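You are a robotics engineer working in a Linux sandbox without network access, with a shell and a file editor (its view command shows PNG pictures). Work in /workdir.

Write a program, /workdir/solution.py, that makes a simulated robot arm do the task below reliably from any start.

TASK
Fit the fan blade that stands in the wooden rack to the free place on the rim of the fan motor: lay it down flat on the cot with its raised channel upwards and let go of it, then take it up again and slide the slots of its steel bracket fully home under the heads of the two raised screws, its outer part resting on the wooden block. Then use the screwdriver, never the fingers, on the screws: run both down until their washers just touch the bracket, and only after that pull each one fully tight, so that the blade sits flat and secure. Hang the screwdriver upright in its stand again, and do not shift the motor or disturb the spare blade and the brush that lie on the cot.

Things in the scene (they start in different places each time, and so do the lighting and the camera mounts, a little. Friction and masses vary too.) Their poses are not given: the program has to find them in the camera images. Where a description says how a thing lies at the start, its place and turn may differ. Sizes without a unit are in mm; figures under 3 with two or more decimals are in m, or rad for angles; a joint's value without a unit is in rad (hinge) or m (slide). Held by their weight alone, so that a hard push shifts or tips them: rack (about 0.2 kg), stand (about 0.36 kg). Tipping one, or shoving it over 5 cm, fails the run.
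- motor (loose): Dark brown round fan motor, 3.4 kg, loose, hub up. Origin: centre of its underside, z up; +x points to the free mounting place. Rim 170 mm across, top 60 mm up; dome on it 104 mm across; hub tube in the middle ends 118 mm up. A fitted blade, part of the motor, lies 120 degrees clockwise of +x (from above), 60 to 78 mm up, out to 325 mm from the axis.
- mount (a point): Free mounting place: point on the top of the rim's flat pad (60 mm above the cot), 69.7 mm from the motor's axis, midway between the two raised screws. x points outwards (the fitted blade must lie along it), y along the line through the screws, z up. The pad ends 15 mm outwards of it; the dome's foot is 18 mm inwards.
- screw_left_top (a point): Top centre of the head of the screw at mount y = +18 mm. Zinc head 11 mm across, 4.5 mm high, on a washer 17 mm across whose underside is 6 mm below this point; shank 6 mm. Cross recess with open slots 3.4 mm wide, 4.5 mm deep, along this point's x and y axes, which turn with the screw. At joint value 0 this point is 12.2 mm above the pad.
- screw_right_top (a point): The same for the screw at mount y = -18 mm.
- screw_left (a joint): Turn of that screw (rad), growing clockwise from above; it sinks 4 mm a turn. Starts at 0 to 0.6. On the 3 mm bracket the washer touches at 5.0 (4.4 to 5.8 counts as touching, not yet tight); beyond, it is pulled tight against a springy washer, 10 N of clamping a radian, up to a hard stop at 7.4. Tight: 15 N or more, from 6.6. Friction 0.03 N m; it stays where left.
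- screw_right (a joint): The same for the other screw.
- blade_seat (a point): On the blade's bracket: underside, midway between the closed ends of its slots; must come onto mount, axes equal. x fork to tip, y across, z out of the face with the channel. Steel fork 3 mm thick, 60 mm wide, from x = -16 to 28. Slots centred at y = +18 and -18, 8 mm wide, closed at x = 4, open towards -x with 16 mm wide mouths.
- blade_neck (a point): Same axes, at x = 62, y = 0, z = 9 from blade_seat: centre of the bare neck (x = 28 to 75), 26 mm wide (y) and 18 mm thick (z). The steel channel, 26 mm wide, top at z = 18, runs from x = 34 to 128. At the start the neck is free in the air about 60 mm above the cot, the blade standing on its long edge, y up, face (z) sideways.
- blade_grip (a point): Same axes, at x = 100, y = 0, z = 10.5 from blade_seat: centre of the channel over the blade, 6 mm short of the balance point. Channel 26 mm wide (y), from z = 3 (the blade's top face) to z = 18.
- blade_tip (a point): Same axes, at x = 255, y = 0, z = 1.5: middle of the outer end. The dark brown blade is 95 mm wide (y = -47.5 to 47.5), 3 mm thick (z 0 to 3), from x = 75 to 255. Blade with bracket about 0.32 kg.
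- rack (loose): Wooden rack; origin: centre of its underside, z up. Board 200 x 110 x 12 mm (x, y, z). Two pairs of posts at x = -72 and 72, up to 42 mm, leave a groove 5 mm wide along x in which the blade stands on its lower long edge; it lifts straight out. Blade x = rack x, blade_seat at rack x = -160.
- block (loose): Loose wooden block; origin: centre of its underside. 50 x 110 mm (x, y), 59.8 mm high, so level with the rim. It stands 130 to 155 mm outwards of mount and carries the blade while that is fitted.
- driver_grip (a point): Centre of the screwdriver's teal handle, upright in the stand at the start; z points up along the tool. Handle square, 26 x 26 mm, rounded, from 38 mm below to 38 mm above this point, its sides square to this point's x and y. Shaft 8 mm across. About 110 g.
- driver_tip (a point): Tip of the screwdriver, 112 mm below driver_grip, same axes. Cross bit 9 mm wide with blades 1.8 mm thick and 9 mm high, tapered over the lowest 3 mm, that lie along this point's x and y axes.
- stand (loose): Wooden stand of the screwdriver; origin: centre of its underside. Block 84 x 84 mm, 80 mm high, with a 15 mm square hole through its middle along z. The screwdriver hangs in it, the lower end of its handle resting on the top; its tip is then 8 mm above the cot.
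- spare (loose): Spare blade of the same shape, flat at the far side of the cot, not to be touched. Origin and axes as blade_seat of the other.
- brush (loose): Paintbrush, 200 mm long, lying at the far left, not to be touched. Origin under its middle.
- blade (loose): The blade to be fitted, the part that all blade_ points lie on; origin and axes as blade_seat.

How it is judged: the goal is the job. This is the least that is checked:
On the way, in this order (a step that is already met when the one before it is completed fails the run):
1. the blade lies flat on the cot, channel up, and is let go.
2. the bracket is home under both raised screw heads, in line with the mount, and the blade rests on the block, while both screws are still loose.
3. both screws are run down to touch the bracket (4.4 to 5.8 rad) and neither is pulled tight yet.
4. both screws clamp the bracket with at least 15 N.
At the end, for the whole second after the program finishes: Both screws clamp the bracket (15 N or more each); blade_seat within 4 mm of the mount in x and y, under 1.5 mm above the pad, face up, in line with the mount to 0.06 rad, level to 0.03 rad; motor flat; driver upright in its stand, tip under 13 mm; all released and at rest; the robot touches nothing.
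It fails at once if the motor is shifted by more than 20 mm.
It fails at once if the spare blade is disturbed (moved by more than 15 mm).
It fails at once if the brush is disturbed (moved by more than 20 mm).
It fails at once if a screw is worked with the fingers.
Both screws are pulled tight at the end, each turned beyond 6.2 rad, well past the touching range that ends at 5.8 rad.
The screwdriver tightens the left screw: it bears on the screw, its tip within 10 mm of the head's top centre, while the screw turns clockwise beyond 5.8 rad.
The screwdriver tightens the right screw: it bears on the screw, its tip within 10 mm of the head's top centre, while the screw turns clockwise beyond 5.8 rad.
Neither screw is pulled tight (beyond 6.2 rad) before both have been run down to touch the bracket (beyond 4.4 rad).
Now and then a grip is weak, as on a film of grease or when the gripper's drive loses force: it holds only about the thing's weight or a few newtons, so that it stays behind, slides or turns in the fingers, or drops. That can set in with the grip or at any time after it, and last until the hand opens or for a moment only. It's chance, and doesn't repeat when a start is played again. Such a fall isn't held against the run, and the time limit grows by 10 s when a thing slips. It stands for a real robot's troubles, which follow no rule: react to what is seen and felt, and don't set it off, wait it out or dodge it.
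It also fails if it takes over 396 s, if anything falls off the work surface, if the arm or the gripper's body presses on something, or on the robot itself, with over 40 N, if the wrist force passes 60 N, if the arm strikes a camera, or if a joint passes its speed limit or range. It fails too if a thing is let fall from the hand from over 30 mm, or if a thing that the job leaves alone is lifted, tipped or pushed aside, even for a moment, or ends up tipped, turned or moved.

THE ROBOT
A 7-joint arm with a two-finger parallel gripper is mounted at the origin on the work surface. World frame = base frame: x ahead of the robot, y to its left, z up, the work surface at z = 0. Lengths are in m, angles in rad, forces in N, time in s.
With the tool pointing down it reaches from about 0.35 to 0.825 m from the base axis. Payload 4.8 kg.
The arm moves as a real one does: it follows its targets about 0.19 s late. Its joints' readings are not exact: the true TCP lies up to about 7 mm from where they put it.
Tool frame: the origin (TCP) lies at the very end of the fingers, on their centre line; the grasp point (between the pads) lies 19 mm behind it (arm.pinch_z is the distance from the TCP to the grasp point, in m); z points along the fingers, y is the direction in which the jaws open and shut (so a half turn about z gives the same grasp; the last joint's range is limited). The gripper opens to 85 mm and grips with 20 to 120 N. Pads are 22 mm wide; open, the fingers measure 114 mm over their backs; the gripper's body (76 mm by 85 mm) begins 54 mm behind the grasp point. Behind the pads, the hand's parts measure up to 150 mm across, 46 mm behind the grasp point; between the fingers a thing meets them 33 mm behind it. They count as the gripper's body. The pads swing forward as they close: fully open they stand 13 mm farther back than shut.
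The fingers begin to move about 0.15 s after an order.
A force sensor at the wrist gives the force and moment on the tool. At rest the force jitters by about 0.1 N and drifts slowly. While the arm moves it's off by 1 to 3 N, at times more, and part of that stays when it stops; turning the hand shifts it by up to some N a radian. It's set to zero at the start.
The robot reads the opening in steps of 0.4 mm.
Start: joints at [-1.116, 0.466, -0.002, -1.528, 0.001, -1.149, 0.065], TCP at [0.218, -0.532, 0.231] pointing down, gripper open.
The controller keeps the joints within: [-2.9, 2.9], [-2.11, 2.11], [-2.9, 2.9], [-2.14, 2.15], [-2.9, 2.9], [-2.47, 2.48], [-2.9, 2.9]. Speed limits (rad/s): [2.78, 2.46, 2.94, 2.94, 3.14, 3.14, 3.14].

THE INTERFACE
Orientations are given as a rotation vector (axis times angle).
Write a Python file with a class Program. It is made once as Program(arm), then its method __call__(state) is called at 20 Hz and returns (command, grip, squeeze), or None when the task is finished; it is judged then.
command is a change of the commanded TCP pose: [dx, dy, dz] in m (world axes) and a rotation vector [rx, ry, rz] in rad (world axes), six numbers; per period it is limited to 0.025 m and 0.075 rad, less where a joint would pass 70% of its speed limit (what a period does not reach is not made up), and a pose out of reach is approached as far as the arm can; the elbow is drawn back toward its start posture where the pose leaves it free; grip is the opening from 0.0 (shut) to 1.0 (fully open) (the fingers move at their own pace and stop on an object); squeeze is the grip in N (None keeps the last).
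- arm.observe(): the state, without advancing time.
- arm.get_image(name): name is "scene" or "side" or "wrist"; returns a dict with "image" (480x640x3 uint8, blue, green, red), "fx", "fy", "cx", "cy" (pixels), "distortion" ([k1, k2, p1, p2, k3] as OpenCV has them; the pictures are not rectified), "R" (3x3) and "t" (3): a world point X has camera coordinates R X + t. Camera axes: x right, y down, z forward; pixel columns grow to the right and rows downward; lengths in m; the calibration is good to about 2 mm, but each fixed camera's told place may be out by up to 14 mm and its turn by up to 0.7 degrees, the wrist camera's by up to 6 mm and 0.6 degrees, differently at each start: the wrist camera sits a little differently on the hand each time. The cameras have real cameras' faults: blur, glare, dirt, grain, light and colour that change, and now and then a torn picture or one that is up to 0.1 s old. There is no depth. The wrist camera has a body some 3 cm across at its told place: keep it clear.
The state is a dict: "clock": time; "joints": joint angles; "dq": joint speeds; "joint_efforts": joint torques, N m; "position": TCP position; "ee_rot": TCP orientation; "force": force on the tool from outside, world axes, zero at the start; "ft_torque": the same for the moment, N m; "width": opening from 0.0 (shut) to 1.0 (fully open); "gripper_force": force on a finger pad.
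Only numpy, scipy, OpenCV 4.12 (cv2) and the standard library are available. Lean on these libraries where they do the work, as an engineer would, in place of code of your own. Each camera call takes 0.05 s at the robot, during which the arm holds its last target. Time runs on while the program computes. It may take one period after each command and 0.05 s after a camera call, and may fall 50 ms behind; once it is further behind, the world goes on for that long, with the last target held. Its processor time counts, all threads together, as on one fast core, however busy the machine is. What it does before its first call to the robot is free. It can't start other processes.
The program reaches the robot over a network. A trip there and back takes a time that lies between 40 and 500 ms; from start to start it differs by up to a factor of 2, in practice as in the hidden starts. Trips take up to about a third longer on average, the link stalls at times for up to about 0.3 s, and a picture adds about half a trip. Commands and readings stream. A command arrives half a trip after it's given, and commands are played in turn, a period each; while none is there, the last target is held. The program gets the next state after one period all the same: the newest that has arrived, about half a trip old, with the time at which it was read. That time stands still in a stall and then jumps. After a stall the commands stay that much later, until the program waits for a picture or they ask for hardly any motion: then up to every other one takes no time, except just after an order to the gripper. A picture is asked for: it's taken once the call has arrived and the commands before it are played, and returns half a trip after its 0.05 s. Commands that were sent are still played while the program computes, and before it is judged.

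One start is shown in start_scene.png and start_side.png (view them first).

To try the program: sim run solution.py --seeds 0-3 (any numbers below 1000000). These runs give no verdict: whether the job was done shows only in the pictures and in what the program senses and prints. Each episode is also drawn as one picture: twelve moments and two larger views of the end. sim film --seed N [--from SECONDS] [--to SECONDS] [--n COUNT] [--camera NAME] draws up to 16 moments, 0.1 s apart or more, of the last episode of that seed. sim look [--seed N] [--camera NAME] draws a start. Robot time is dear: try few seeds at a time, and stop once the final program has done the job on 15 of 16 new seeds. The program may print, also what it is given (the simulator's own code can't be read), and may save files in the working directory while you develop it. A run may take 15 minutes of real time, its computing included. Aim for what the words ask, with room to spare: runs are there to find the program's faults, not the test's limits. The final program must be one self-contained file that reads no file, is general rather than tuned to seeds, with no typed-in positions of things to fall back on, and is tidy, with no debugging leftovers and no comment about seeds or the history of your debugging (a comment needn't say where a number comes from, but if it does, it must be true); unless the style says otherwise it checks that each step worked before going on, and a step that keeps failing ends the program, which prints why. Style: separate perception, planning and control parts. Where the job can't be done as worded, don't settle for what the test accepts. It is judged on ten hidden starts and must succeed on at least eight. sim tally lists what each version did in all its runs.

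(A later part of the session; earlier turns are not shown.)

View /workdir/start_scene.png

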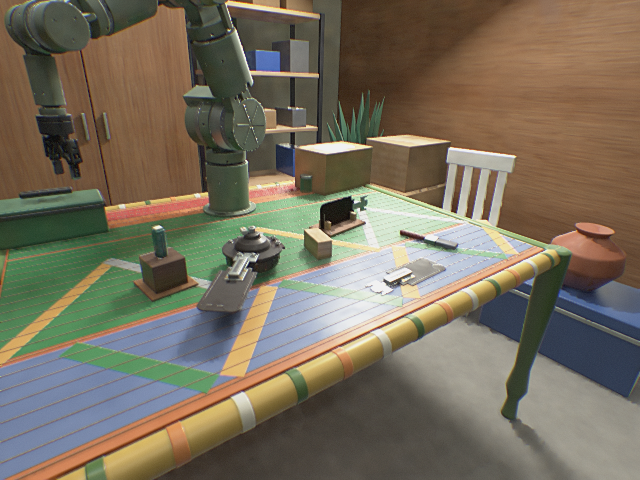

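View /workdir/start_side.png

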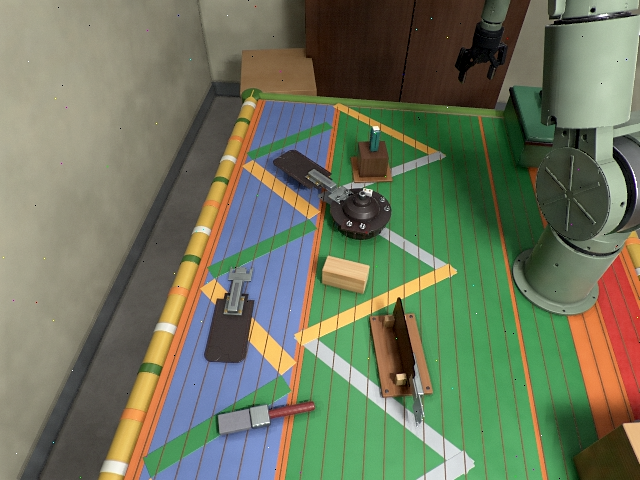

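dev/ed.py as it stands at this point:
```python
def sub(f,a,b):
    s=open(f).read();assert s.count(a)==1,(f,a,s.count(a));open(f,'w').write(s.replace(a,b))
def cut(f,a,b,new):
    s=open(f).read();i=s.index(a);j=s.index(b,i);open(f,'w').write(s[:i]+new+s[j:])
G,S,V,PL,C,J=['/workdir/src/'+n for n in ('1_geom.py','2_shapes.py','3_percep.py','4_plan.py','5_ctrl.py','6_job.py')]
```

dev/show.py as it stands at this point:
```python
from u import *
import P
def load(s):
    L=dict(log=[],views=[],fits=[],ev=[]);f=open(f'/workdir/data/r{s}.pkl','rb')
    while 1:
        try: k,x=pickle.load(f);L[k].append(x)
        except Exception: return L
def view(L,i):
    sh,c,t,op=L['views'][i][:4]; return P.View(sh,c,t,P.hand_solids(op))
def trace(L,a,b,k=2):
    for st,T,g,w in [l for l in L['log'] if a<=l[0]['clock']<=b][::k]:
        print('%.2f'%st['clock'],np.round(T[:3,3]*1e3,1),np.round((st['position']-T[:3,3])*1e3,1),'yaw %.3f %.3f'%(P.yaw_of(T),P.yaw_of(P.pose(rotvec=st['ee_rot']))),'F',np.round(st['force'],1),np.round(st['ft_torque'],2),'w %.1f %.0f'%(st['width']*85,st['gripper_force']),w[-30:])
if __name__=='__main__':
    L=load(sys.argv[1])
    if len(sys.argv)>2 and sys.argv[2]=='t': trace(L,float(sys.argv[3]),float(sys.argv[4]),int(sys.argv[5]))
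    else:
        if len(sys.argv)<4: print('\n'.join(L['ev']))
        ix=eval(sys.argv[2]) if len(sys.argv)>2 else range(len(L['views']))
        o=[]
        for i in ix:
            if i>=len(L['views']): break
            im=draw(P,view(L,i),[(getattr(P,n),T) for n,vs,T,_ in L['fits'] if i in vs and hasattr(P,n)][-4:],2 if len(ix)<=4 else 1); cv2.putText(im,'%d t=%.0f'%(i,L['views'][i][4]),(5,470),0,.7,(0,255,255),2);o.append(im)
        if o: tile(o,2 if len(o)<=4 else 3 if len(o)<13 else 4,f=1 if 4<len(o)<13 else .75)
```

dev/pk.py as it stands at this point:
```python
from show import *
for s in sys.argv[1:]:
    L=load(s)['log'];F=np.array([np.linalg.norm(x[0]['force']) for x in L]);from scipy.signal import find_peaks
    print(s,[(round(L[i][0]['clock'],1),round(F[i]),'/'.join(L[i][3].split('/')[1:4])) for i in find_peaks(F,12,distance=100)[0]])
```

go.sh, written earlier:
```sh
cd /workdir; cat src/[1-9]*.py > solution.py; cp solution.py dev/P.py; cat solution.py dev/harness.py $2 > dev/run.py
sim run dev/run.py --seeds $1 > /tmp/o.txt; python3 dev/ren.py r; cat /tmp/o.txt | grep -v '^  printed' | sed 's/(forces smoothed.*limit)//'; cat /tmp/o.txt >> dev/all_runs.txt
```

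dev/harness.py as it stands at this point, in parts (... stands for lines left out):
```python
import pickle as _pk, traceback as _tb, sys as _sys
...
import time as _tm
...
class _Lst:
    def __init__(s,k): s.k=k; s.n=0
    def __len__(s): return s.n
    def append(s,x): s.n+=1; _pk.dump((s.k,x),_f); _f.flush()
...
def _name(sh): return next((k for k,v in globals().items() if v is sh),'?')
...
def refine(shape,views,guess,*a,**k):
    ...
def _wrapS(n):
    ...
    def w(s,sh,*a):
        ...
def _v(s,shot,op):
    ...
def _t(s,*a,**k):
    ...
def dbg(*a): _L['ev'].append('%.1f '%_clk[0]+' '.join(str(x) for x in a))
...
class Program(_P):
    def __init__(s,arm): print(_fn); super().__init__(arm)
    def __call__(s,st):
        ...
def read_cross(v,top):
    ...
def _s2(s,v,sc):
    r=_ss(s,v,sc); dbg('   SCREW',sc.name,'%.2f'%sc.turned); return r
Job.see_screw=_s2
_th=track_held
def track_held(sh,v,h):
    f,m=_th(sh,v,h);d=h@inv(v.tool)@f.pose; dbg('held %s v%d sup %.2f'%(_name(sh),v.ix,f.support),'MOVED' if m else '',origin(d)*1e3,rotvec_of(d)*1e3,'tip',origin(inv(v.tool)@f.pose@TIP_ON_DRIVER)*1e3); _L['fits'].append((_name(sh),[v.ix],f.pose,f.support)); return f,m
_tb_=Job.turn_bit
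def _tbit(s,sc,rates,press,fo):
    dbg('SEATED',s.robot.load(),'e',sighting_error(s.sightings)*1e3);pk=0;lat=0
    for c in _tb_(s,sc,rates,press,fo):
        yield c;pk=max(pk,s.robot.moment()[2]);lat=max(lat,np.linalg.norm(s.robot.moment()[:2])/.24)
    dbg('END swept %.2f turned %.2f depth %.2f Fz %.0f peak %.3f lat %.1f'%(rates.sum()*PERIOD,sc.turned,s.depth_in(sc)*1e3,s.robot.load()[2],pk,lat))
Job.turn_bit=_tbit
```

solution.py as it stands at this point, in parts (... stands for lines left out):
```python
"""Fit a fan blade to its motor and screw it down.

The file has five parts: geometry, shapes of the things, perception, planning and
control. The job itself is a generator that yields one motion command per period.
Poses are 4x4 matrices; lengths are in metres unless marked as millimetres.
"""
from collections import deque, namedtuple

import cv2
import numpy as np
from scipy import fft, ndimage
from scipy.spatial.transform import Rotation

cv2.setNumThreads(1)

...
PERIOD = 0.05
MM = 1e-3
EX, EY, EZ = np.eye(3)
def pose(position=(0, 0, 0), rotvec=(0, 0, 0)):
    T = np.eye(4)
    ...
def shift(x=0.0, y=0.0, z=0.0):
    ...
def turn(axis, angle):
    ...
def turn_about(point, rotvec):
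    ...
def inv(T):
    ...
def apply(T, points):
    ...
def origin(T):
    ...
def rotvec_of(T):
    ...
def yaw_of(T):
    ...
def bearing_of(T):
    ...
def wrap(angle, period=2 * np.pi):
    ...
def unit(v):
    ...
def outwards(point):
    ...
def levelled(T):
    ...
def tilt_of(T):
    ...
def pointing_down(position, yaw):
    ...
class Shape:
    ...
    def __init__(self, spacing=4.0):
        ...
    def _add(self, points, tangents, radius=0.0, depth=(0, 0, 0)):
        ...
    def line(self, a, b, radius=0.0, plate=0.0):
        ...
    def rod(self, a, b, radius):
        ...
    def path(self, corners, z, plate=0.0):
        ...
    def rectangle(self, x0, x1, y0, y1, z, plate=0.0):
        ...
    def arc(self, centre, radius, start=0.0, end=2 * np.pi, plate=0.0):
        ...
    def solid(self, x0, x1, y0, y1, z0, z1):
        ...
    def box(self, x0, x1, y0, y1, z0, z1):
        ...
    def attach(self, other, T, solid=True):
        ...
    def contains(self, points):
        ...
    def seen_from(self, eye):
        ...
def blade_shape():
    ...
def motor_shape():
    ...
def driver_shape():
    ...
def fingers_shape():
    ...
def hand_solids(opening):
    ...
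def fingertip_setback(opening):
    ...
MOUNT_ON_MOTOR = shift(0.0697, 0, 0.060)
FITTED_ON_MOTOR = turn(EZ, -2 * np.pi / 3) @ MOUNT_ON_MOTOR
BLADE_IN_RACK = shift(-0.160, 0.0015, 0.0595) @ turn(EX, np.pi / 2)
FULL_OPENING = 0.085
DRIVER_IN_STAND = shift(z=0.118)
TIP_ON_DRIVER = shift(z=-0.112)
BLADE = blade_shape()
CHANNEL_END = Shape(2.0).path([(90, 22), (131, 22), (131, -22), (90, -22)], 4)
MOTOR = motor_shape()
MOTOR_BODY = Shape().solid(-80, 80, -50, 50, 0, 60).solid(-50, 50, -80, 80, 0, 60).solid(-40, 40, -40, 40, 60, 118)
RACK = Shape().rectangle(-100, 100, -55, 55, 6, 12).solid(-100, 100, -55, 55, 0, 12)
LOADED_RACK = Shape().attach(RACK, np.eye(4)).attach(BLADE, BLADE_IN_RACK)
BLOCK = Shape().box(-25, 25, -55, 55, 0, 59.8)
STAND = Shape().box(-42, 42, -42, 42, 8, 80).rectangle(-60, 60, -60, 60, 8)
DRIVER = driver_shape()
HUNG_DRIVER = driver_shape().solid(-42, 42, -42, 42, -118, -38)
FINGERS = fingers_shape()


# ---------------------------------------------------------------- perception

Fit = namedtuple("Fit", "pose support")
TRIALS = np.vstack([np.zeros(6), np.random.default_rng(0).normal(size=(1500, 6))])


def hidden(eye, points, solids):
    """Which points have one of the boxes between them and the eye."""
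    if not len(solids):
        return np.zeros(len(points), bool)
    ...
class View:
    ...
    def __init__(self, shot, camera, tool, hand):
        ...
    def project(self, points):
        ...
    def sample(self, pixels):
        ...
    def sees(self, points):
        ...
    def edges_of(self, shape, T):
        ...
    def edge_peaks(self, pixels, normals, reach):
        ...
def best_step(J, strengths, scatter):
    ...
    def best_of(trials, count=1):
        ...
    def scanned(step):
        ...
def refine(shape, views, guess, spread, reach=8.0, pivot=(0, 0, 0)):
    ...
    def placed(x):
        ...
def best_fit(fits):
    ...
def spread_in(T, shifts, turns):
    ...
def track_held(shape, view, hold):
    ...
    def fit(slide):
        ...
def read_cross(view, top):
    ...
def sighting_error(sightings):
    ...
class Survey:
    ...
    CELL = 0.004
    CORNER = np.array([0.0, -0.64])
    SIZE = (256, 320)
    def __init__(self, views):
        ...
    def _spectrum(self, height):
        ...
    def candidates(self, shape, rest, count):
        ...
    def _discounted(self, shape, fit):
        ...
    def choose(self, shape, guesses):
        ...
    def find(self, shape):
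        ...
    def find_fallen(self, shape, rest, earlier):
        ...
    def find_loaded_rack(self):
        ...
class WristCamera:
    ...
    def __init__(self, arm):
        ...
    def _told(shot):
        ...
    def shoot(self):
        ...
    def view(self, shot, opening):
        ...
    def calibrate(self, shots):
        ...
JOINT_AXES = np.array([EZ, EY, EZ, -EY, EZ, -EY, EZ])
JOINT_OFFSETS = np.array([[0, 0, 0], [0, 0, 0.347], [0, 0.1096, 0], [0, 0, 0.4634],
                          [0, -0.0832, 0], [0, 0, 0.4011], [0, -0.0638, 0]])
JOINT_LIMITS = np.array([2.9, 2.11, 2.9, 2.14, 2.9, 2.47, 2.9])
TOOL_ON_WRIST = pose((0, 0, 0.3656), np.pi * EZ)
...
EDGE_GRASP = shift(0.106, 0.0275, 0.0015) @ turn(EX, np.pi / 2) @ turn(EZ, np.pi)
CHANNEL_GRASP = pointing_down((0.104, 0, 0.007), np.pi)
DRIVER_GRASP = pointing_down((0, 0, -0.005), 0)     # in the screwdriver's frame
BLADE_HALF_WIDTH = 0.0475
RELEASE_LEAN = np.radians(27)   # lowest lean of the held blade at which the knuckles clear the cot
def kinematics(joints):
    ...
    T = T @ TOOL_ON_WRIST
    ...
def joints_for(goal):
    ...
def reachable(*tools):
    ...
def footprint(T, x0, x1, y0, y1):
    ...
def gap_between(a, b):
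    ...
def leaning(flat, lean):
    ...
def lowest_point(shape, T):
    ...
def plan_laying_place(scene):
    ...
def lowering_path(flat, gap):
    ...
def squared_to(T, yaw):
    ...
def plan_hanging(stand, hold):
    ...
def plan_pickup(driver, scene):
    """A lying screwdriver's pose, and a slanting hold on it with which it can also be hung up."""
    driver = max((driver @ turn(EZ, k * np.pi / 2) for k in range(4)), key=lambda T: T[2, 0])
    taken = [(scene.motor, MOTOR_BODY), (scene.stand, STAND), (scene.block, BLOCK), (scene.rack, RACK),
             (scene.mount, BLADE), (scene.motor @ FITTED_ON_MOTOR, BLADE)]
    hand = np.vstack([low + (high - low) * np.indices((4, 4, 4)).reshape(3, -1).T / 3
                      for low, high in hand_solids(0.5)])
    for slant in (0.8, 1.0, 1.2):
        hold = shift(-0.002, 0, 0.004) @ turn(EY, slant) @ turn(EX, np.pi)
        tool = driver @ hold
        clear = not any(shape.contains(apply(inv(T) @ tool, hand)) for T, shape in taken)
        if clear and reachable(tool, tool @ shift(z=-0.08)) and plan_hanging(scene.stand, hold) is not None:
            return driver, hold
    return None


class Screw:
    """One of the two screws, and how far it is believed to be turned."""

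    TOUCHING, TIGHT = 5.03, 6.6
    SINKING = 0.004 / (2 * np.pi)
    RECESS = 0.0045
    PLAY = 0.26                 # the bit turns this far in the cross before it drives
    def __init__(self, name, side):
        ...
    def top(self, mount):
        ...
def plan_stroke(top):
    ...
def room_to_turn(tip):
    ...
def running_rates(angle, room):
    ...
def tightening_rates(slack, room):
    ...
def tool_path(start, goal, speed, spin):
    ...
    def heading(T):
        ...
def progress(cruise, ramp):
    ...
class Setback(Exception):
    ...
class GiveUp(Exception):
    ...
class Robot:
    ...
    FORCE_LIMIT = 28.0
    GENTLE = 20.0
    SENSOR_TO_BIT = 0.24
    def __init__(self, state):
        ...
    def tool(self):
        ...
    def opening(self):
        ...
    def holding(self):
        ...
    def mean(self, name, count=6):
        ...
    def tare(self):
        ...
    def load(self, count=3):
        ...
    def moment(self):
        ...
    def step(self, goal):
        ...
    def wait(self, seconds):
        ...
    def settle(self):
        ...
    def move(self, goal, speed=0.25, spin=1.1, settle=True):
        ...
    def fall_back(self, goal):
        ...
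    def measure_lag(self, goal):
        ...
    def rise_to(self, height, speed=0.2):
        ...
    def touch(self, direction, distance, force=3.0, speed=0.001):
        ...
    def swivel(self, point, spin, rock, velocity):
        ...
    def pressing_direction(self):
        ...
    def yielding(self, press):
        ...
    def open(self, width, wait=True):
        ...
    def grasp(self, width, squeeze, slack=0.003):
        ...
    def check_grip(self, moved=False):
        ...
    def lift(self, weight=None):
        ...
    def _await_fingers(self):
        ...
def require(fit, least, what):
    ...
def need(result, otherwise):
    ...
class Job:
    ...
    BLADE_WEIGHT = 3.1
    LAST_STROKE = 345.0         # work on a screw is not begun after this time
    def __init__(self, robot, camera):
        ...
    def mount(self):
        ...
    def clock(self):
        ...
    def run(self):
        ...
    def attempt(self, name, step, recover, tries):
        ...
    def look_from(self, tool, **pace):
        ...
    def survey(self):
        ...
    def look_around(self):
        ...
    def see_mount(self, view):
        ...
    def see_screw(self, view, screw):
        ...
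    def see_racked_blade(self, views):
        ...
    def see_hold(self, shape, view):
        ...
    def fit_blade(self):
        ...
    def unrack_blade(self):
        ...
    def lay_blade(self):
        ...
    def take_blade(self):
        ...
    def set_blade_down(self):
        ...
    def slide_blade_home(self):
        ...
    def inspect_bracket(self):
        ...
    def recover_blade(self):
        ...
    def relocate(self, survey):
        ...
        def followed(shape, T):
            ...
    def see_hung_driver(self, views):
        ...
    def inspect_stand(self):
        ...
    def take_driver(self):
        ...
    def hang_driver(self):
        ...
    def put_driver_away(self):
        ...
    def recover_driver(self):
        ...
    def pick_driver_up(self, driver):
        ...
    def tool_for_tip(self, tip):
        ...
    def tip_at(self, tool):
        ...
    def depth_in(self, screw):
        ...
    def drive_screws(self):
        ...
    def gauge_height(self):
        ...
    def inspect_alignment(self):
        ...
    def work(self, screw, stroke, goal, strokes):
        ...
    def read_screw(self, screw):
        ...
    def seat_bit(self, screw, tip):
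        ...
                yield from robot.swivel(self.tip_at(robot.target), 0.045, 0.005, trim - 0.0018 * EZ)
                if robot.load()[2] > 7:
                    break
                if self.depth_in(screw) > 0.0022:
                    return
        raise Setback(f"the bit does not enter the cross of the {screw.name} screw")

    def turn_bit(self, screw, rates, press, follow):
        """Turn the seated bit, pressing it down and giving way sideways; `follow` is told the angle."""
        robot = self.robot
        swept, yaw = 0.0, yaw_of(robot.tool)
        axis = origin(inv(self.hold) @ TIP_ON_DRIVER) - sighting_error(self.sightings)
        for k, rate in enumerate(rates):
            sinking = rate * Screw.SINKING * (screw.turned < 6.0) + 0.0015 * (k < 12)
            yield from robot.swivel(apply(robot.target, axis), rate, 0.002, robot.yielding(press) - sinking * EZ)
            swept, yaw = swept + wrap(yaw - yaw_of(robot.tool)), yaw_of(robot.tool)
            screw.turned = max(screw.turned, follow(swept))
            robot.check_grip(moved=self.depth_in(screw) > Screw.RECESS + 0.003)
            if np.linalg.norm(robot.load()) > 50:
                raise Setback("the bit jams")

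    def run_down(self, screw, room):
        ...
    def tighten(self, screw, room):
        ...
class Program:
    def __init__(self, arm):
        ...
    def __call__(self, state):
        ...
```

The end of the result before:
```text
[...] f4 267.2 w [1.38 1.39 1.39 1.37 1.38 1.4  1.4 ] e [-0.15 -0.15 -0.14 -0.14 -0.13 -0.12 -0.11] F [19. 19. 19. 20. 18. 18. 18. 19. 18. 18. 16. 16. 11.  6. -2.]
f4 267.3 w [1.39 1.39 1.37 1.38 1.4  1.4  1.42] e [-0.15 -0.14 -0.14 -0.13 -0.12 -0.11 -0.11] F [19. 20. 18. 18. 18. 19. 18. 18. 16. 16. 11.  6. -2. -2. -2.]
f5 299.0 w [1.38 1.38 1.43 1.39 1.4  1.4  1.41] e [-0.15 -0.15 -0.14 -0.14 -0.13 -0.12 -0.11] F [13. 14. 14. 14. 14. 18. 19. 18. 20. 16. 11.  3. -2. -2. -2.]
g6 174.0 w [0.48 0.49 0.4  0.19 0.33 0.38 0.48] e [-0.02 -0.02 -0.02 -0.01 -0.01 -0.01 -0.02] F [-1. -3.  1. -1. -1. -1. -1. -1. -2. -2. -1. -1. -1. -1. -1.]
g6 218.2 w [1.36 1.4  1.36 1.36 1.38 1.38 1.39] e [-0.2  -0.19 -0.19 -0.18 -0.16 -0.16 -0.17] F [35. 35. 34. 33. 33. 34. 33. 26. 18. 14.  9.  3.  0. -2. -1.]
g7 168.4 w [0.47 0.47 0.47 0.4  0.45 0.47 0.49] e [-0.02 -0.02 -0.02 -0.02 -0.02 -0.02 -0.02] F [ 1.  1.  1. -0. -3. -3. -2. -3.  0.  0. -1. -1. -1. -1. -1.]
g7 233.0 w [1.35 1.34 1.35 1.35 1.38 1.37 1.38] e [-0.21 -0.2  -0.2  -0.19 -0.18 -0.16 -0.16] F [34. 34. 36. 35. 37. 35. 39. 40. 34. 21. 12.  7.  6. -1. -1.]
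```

```bash
cd /workdir && python3 - <<'E'
import sys;sys.path.insert(0,'dev')
from ed import *
cut(J,"    def turn_bit(","class Program",'''    def turn_bit(self, screw, rates, press):
        """Turn the seated bit, pressing it down and giving way sideways."""
        robot = self.robot
        axis = origin(inv(self.hold) @ TIP_ON_DRIVER) - sighting_error(self.sightings)
        for k, rate in enumerate(rates):
            sinking = rate * Screw.SINKING * (screw.turned < 6.0) + 0.0015 * (k < 12)
            yield from robot.swivel(apply(robot.target, axis), rate, 0.002, robot.yielding(press) - sinking * EZ)
            robot.check_grip(moved=self.depth_in(screw) > Screw.RECESS + 0.0035)
            if np.linalg.norm(robot.load()) > 50:
                raise Setback("the bit jams")

    def lift_bit(self, rate, velocity, periods):
        """Draw the bit out while it keeps turning."""
        for _ in range(periods):
            yield from self.robot.swivel(self.tip_at(self.robot.target), rate, 0.004, velocity)

    def run_down(self, screw, room):
        """Turn the loose screw towards touching with a light hand."""
        robot, before, yaw = self.robot, screw.turned, yaw_of(self.robot.tool)
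        rates = running_rates(Screw.TOUCHING + 0.07 - before, room)
        for command in self.turn_bit(screw, rates, 3):
            yield command
            swept = wrap(yaw - yaw_of(robot.tool) - 2) + 2
            screw.turned = before + max(swept - Screw.PLAY, 0)
        shortfall = (Screw.RECESS - self.depth_in(screw)) / Screw.SINKING   # the head must have sunk with the turn
        screw.turned = before + max(rates.sum() * PERIOD - Screw.PLAY - shortfall * (shortfall > 1.0), 0)
        yield from self.lift_bit(rates[-1], 0.008 * EZ, 16)

    def tighten(self, screw, room):
        """Pull the screw round under pressure until the bit skips; the torque tells roughly how far it got."""
        robot = self.robot
        rates = tightening_rates(Screw.TIGHT - screw.turned, room)
        for command in chain(self.turn_bit(screw, rates, 34),
                             self.lift_bit(rates[-1], -0.02 * robot.pressing_direction(), 3),
                             self.lift_bit(rates[-1], 0.02 * EZ, 7)):
            yield command
            screw.turned = max(screw.turned, min(Screw.TOUCHING + robot.moment()[2] / Screw.STIFFNESS, Screw.TIGHT))


''')
sub(G,"namedtuple\n","namedtuple\nfrom itertools import chain\n")
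sub(PL,"    PLAY = 0.26 ","    STIFFNESS = 0.15            # N m for each radian beyond touching\n    PLAY = 0.26 ")
H='/workdir/dev/harness.py'
sub(H,"def _tbit(s,sc,rates,press,fo)","def _tbit(s,sc,rates,press)");sub(H,"_tb_(s,sc,rates,press,fo)","_tb_(s,sc,rates,press)")
E
cat > dev/x9.py <<'E'
def _drop(gen,at,n=8,w=.45):
    for k,c in enumerate(gen): yield (c[0],w,c[2]) if at<=k<at+n else c
def _run(self):
    r=self.robot
    yield from self.survey()
    places=[pose(apply(self.mount,(0,0,0))*[1,1,0]+(-.13,-.15,.004),-.7*EZ),pose(origin(self.motor)+(-.03,-.11,.16),-.7*EZ)]
    def st():
        if not places: return (yield from self.put_driver_away())
        p=places.pop(0)
        yield from self.take_driver()
        yield from r.move(self.tool_for_tip(shift(z=.16-p[2,3])@p));yield from r.move(self.tool_for_tip(p@turn(EY,.2)),.1)
        yield from _drop(chain(r.move(shift(z=.1)@r.target),r.wait(2)),0,25,.8)
    yield from self.attempt('drv',st,self.recover_driver,6)
Job.run=_run
E
bash dev/go.sh 8-9 dev/x9.py; cd dev; for s in 8 9; do python3 show.py $s 'range(0)' | cut -c1-170; done; python3 pk.py 8 9
```

```text
seed 8: ran (154.91 s, 15.88 s of it while the program computed)
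  peaks : {'wrist_N': 40.3, 'joint_speed': 0.47}
    /workdir/data/tmp_709247050115.pkl
    43 s, drv: it slipped out of the fingers
    72 s, drv: the fingers closed to 34 mm, not 25 mm
    79 s, drv: the screwdriver lies where it cannot be taken
    89 s, drv: the screwdriver lies where it cannot be taken
    122 s, drv: the fingers closed to 0 mm, not 25 mm
    153 s, drv: the fingers closed to 0 mm, not 25 mm
    Stopped at 153 s: drv failed 6 times
    lag 0.85
seed 9: ran (178.27 s, 20.21 s of it while the program computed)
  peaks : {'wrist_N': 14.86, 'joint_speed': 0.6}
    /workdir/data/tmp_709239373675.pkl
    39 s, drv: it slipped out of the fingers
    45 s, drv: the screwdriver lies where it cannot be taken
    54 s, drv: the screwdriver lies where it cannot be taken
    86 s, drv: the fingers closed to 0 mm, not 25 mm
    167 s, drv: it slipped out of the fingers
    173 s, drv: the screwdriver lies where it cannot be taken
    Stopped at 173 s: drv failed 6 times
    lag 0.57
seed 8 drawn, picture: /workdir/pics/film_48_8.png
seed 9 drawn, picture: /workdir/pics/film_48_9.png
2 run
13.4 choose MOTOR 0.65 [ 576.12 -121.85   -1.03] yaw 1.414 tilt 0.00
13.4 choose BLOCK 0.61 [612.01  98.05  -0.78] yaw -1.741 tilt 0.00
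13.4 choose STAND 0.78 [ 448.93 -327.8    -0.21] yaw -2.985 tilt 0.00
13.4 choose LOADED_RACK 0.57 [357.89 259.45  -2.01] yaw -1.538 tilt 0.00
22.8 inspect_stand fit STAND v[3, 4] sup 0.85 d [-1.1  -0.4  -1.74] [-1.44  1.93 -2.81] at [ 448.36 -326.78   -1.95]
22.8 see_hung_driver fit HUNG_DRIVER v[3, 4] sup 0.77 d [0.1  0.06 0.5 ] [ 0.49 -1.91  4.92] at [ 448.97 -327.64  118.26]
49.5 choose RACK 0.75 [360.85 261.28  -3.23] yaw -1.541 tilt 0.00
49.5 choose STAND 0.78 [ 448.28 -327.63   -1.17] yaw -1.415 tilt 0.00
49.5 see_hung_driver fit HUNG_DRIVER v[5, 6] sup 0.33 d [ 0.11 -0.05 -0.09] [-0.82 -0.72  1.44] at [ 447.22 -330.49  116.76]
49.5 find_fallen DRIVER 0.67 [ 693.52 -210.5    38.62] yaw -1.948 tilt 1.54
56.8 pick_driver_up fit DRIVER v[7] sup 0.58 d [-0.45 -2.46 -6.18] [-9.55 -0.02 10.33] at [ 696.78 -216.26   37.81]
59.5 pick_driver_up fit DRIVER v[7, 8] sup 0.55 d [-0.01 -0.02 -0.16] [ 1.85 -1.23 -9.8 ] at [ 696.89 -216.38   37.79]
70.5 touch (array([ 693.35, -213.41,   37.49]), np.float64(6.3))
79.4 choose RACK 0.25 [353.11 261.64  -2.7 ] yaw -1.531 tilt 0.00
79.4 choose STAND 0.86 [ 448.08 -326.67   -2.55] yaw -1.418 tilt 0.00
79.4 see_hung_driver fit HUNG_DRIVER v[9, 10] sup 0.31 d [ 0.22 -0.2   0.17] [ 0.01  0.25 -0.12] at [ 446.22 -330.39  116.07]
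79.4 find_fallen DRIVER 0.58 [ 407.57 -172.06   18.1 ] yaw 0.763 tilt 1.71
89.4 choose RACK 0.20 [353.21 261.48  -2.69] yaw -1.521 tilt 0.00
89.4 choose STAND 0.76 [ 447.96 -326.58   -2.45] yaw -1.418 tilt 0.00
89.4 see_hung_driver fit HUNG_DRIVER v[11, 12] sup 0.00 d [-0.  0.  0.] [0. 0. 0.] at [ 448.08 -327.1   115.55]
89.4 find_fallen DRIVER 0.58 [ 406.61 -168.31   18.54] yaw -0.107 tilt 1.65
98.7 choose RACK 0.18 [352.54 261.05  -2.67] yaw -1.518 tilt 0.00
98.7 choose STAND 0.40 [ 448.43 -325.1    -1.25] yaw -1.422 tilt 0.00
98.7 see_hung_driver fit HUNG_DRIVER v[13, 14] sup 0.00 d [-0.  0.  0.] [0. 0. 0.] at [ 448.08 -327.1   115.55]
98.7 find_fallen DRIVER 0.66 [914.75 -11.27  95.73] yaw 2.709 tilt 1.69
106.8 pick_driver_up fit DRIVER v[15] sup 0.30 d [-1.87  4.73 -3.88] [-2.67  0.85 -0.03] at [919.68 -15.35  95.69]
109.5 pick_driver_up fit DRIVER v[15, 16] sup 0.25 d [-0.26  1.39 -2.98] [-48.44  -1.58  10.19] at [920.98 -18.34  96.17]
120.6 touch None
130.8 choose RACK 0.18 [351.78 261.36  -2.56] yaw -1.519 tilt 0.00
130.8 choose STAND 0.25 [ 448.06 -325.19   -1.74] yaw -1.428 tilt 0.00
130.8 see_hung_driver fit HUNG_DRIVER v[17, 18] sup 0.00 d [-0.  0.  0.] [0. 0. 0.] at [ 448.08 -327.1   115.55]
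130.8 find_fallen DRIVER 0.57 [930.57   5.46  41.13] yaw 2.966 tilt 1.52
138.1 pick_driver_up fit DRIVER v[19] sup 0.52 d [ 1.04 -2.76  0.67] [-30.3   -1.54  -6.76] at [932.9    4.88  42.95]
140.8 pick_driver_up fit DRIVER v[19, 20] sup 0.44 d [-0.01 -0.09 -1.9 ] [-3.44 -0.51  9.03] at [933.05   6.77  42.88]
152.0 touch None
11.6 choose MOTOR 0.72 [ 511.85 -114.18   -1.04] yaw 1.565 tilt 0.00
11.6 choose BLOCK 0.68 [504.44 104.73  -0.9 ] yaw -1.504 tilt 0.00
11.6 choose STAND 0.73 [ 507.05 -319.16   -2.91] yaw -1.271 tilt 0.00
11.6 choose LOADED_RACK 0.67 [368.96 266.19  -4.82] yaw -1.780 tilt 0.00
20.8 inspect_stand fit STAND v[3, 4] sup 0.81 d [ 0.36 -2.52  1.23] [ 0.4  -1.19  7.17] at [ 504.74 -320.24   -1.69]
20.8 see_hung_driver fit HUNG_DRIVER v[3, 4] sup 0.74 d [ 0.08 -0.03  0.4 ] [-1.4  -1.6  -0.78] at [ 504.47 -320.08  117.84]
44.8 choose RACK 0.65 [369.06 271.83  -7.99] yaw -1.783 tilt 0.00
44.8 choose STAND 0.83 [ 506.54 -319.82   -0.27] yaw -1.263 tilt 0.00
44.8 see_hung_driver fit HUNG_DRIVER v[5, 6] sup 0.25 d [0.36 0.31 0.23] [-0.03  0.22  0.4 ] at [ 508.88 -324.97  118.24]
44.8 find_fallen DRIVER 0.62 [ 640.31 -186.95   54.14] yaw -2.627 tilt 1.64
53.7 choose RACK 0.62 [366.46 275.82 -12.08] yaw -1.776 tilt 0.00
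53.7 choose STAND 0.79 [ 506.74 -319.35   -0.84] yaw -1.264 tilt 0.00
53.7 see_hung_driver fit HUNG_DRIVER v[7, 8] sup 0.29 d [-0.24 -0.11  0.34] [ 0.32 -0.99 -0.07] at [ 502.82 -319.35  117.81]
53.7 find_fallen DRIVER 0.53 [ 666.21 -183.56   35.64] yaw 2.287 tilt 1.35
62.4 choose RACK 0.59 [365.19 283.06 -14.59] yaw -1.775 tilt 0.00
62.4 choose STAND 0.78 [ 506.72 -318.79   -1.17] yaw -1.266 tilt 0.00
62.4 see_hung_driver fit HUNG_DRIVER v[9, 10] sup 0.36 d [ 0.02 -0.05  0.05] [0.12 0.24 1.28] at [ 504.9  -320.44  117.17]
62.4 find_fallen DRIVER 0.44 [ 362.24 -264.05   31.61] yaw -0.313 tilt 1.53
71.6 pick_driver_up fit DRIVER v[11] sup 0.46 d [ 1.36 -4.4  -3.36] [14.4  -0.37  3.94] at [ 357.87 -266.97   33.85]
74.1 pick_driver_up fit DRIVER v[11, 12] sup 0.41 d [-0.16 -0.48 -0.87] [ 8.04 -0.67  3.57] at [ 357.27 -267.76   33.77]
84.7 touch None
93.8 choose RACK 0.71 [372.94 289.51 -12.57] yaw -1.780 tilt 0.00
93.8 choose STAND 0.84 [ 506.42 -320.4    -0.62] yaw -1.260 tilt 0.00
93.8 see_hung_driver fit HUNG_DRIVER v[13, 14] sup 0.29 d [-0.07  0.01  0.23] [ 0.18 -0.04 -0.46] at [ 509.95 -318.24  118.05]
93.8 find_fallen DRIVER 0.60 [ 349.98 -346.53   16.17] yaw -1.481 tilt 1.60
102.8 pick_driver_up fit DRIVER v[15] sup 0.72 d [-3.23 -2.62 -1.49] [-5.36 -1.7   9.3 ] at [ 352.82 -345.44   12.96]
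105.3 pick_driver_up fit DRIVER v[15, 16] sup 0.71 d [-2.74  0.01 -1.41] [ 1.22 -9.24  5.71] at [ 353.08 -343.97   10.27]
115.5 touch None
124.9 held DRIVER v17 sup 0.57  [ 0.1  -0.19  1.73] [4.77 0.06 6.58] tip [83.11 -0.36 78.87]
127.3 held DRIVER v18 sup 0.61  [ 0.22 -0.15  0.16] [ 3.23 -0.74  5.71] tip [83.2  -0.57 78.54]
127.3 hang_driver fit STAND v[18] sup 0.79 d [-0.03 -1.48 -0.69] [ 0.28  0.03 -2.21] at [ 505.01 -320.82   -1.31]
134.1 touch None
142.9 touch (array([ 504.74, -319.36,  119.85]), np.float64(6.2))
151.0 inspect_stand fit STAND v[19, 20] sup 0.82 d [-0.55  0.19  0.16] [ 0.12 -1.88 -1.38] at [ 505.02 -320.24   -1.15]
151.0 see_hung_driver fit HUNG_DRIVER v[19, 20] sup 0.73 d [0.11 0.02 0.33] [ 0.15 -1.07 -0.86] at [ 505.61 -322.44  118.13]
172.7 choose RACK 0.55 [366.33 290.38 -14.73] yaw -1.782 tilt 0.00
172.7 choose STAND 0.78 [ 505.98 -319.87   -1.26] yaw -1.262 tilt 0.00
172.7 see_hung_driver fit HUNG_DRIVER v[21, 22] sup 0.34 d [ 0.3  -0.68 -1.17] [-0.29  0.17 12.9 ] at [ 509.63 -321.4   114.23]
172.7 find_fallen DRIVER 0.65 [ 592.12 -268.93   14.74] yaw -1.974 tilt 1.55
8 [(66.1, 25, 'recover_driver/pick_driver_up/_t'), (71.2, 40, 'recover_driver/pick_driver_up/grasp')]
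9 [(155.1, 16, 'st/take_driver/grasp')]
```

```bash
cd /workdir/dev; cp ../data/r8.pkl ../data/rh8.pkl; cp ../data/r9.pkl ../data/rh9.pkl; python3 show.py h8 '[0,1,5,6,8,9]' q; cp ../pics/a.png ../pics/b.png; python3 show.py h9 '[0,5,6,13,16,18,21,22,20]' q
```

View /workdir/pics/b.png

View /workdir/pics/a.png

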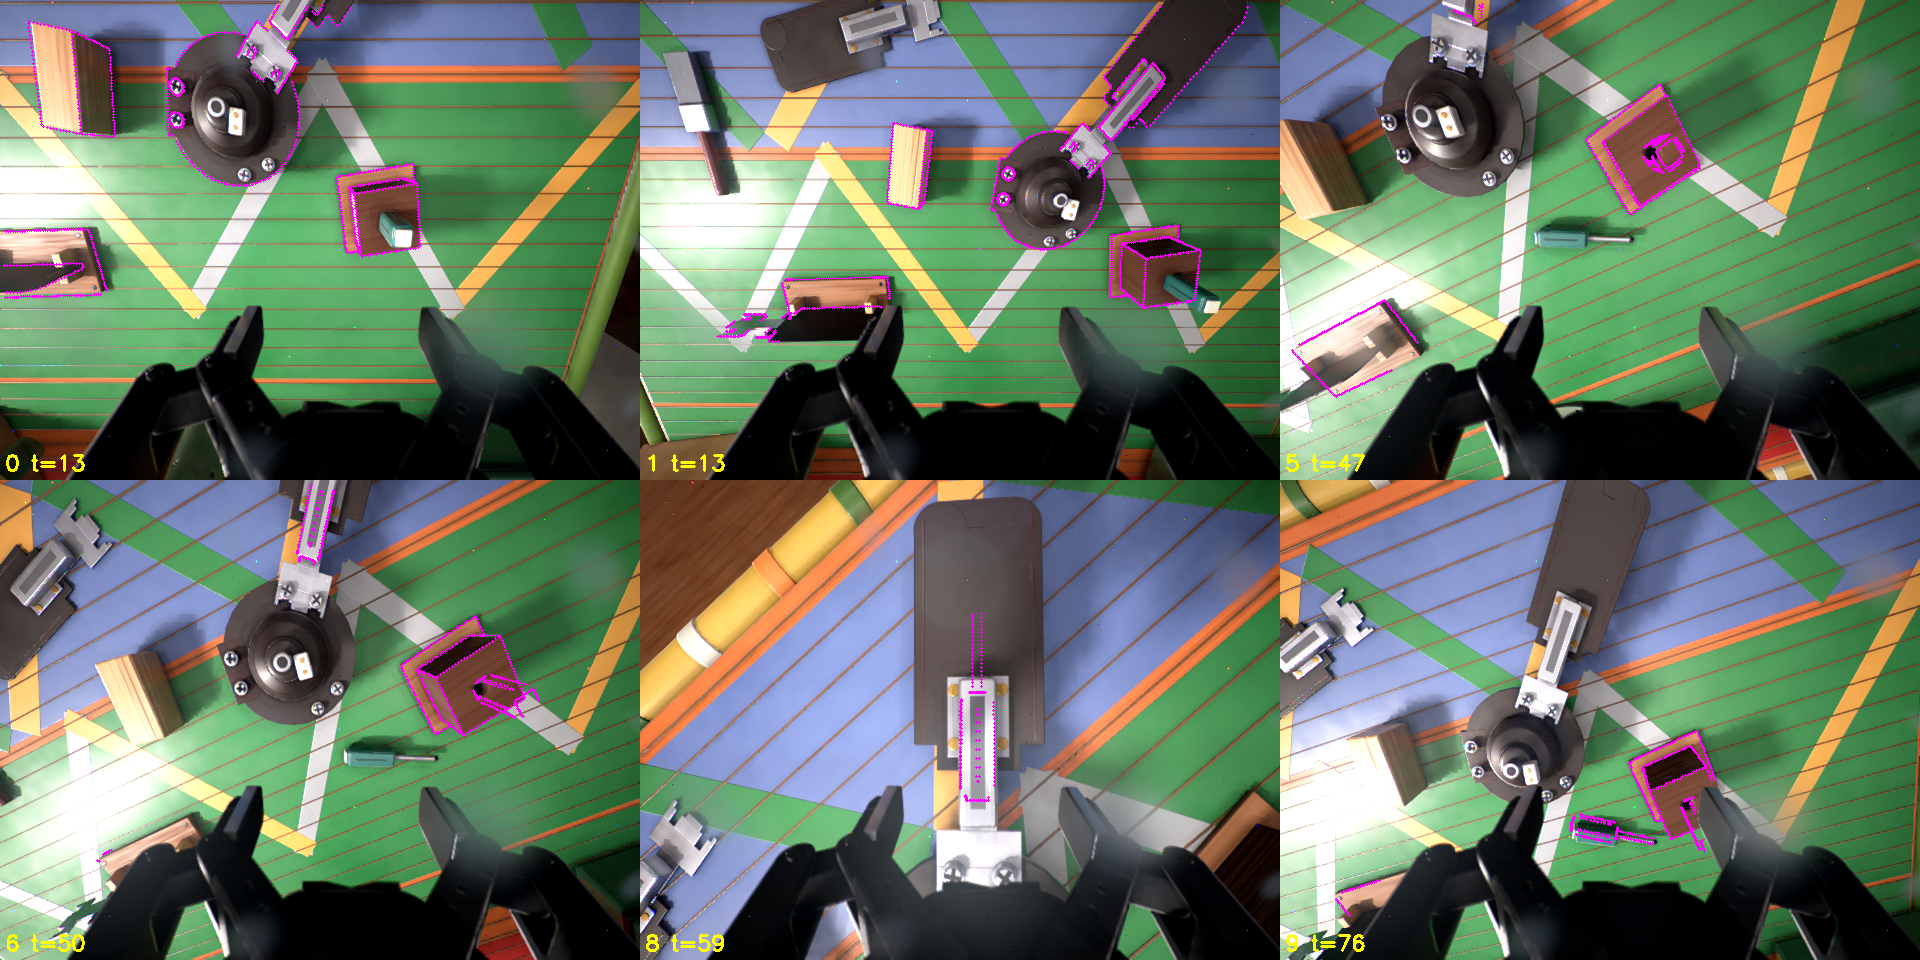

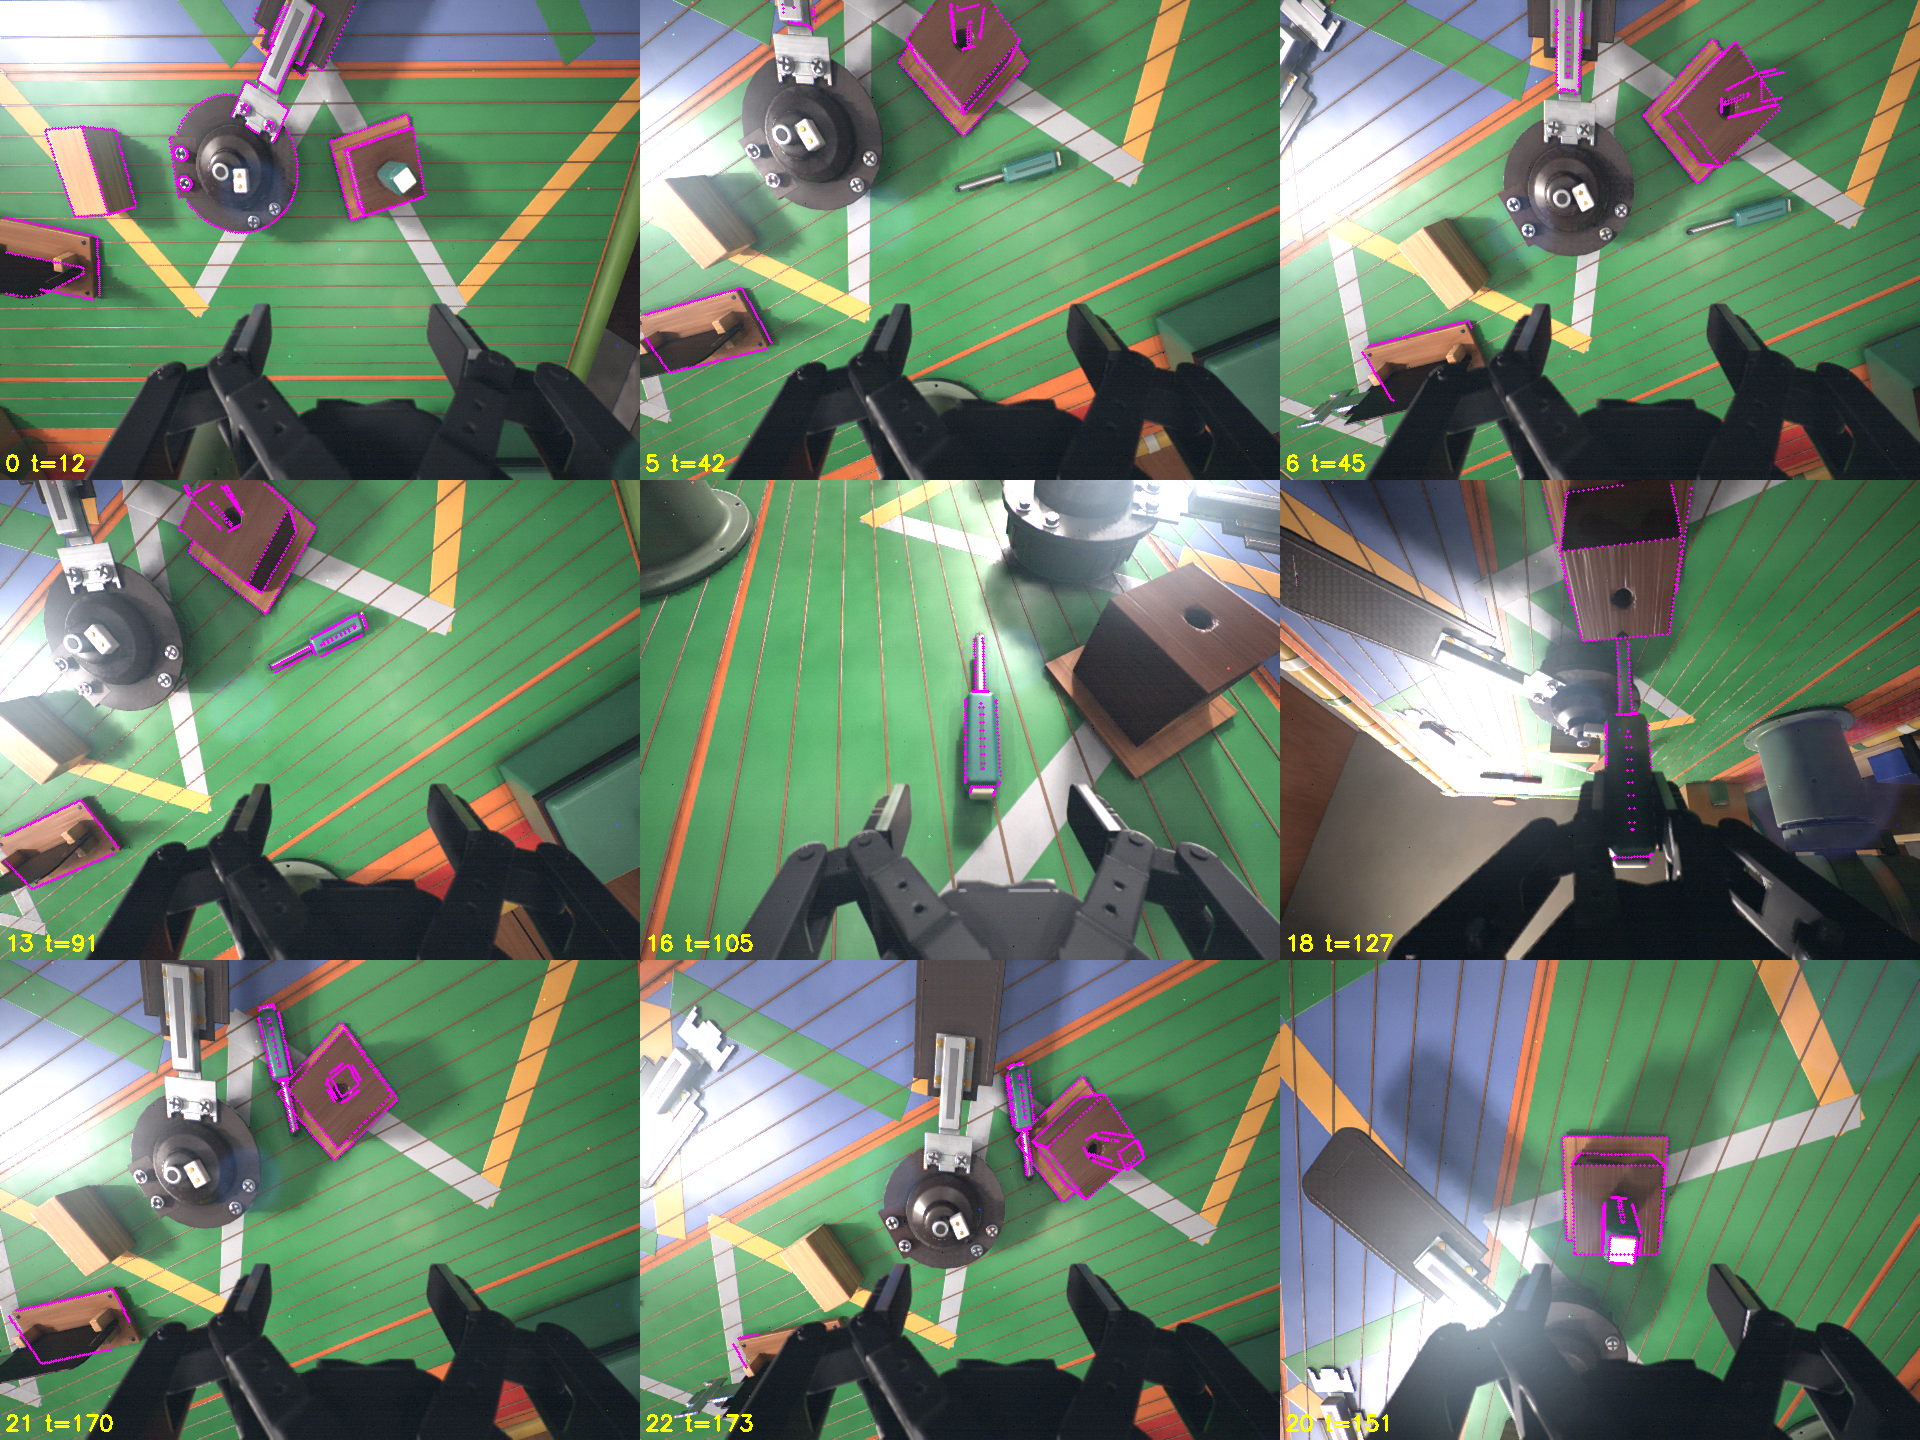

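```bash
cd /workdir/dev; cat > te.py <<'E'
from show import *
o=[]
for s,ix in (('h8',(5,6,9)),('h9',(5,21,22)),('c0',(10,)),('e1',(10,)),('e2',(10,)),('b3',(10,)),('f4',(15,)),('f5',(11,)),('g6',(11,)),('g7',(11,)),('c0',(0,)),('f4',(0,))):
    L=load(s)
    for i in ix:
        v=view(L,i);h=cv2.cvtColor(cv2.GaussianBlur(v.image,(0,0),1.5),cv2.COLOR_BGR2HSV)
        m=cv2.morphologyEx(cv2.inRange(h,(157,.3,15),(200,1,255)),cv2.MORPH_OPEN,np.ones((5,5)));im=v.image.astype('u1');im[m>0]=(255,0,255);o.append(im)
tile(o,4,f=.72)
E
python3 te.py
```

View /workdir/pics/a.png

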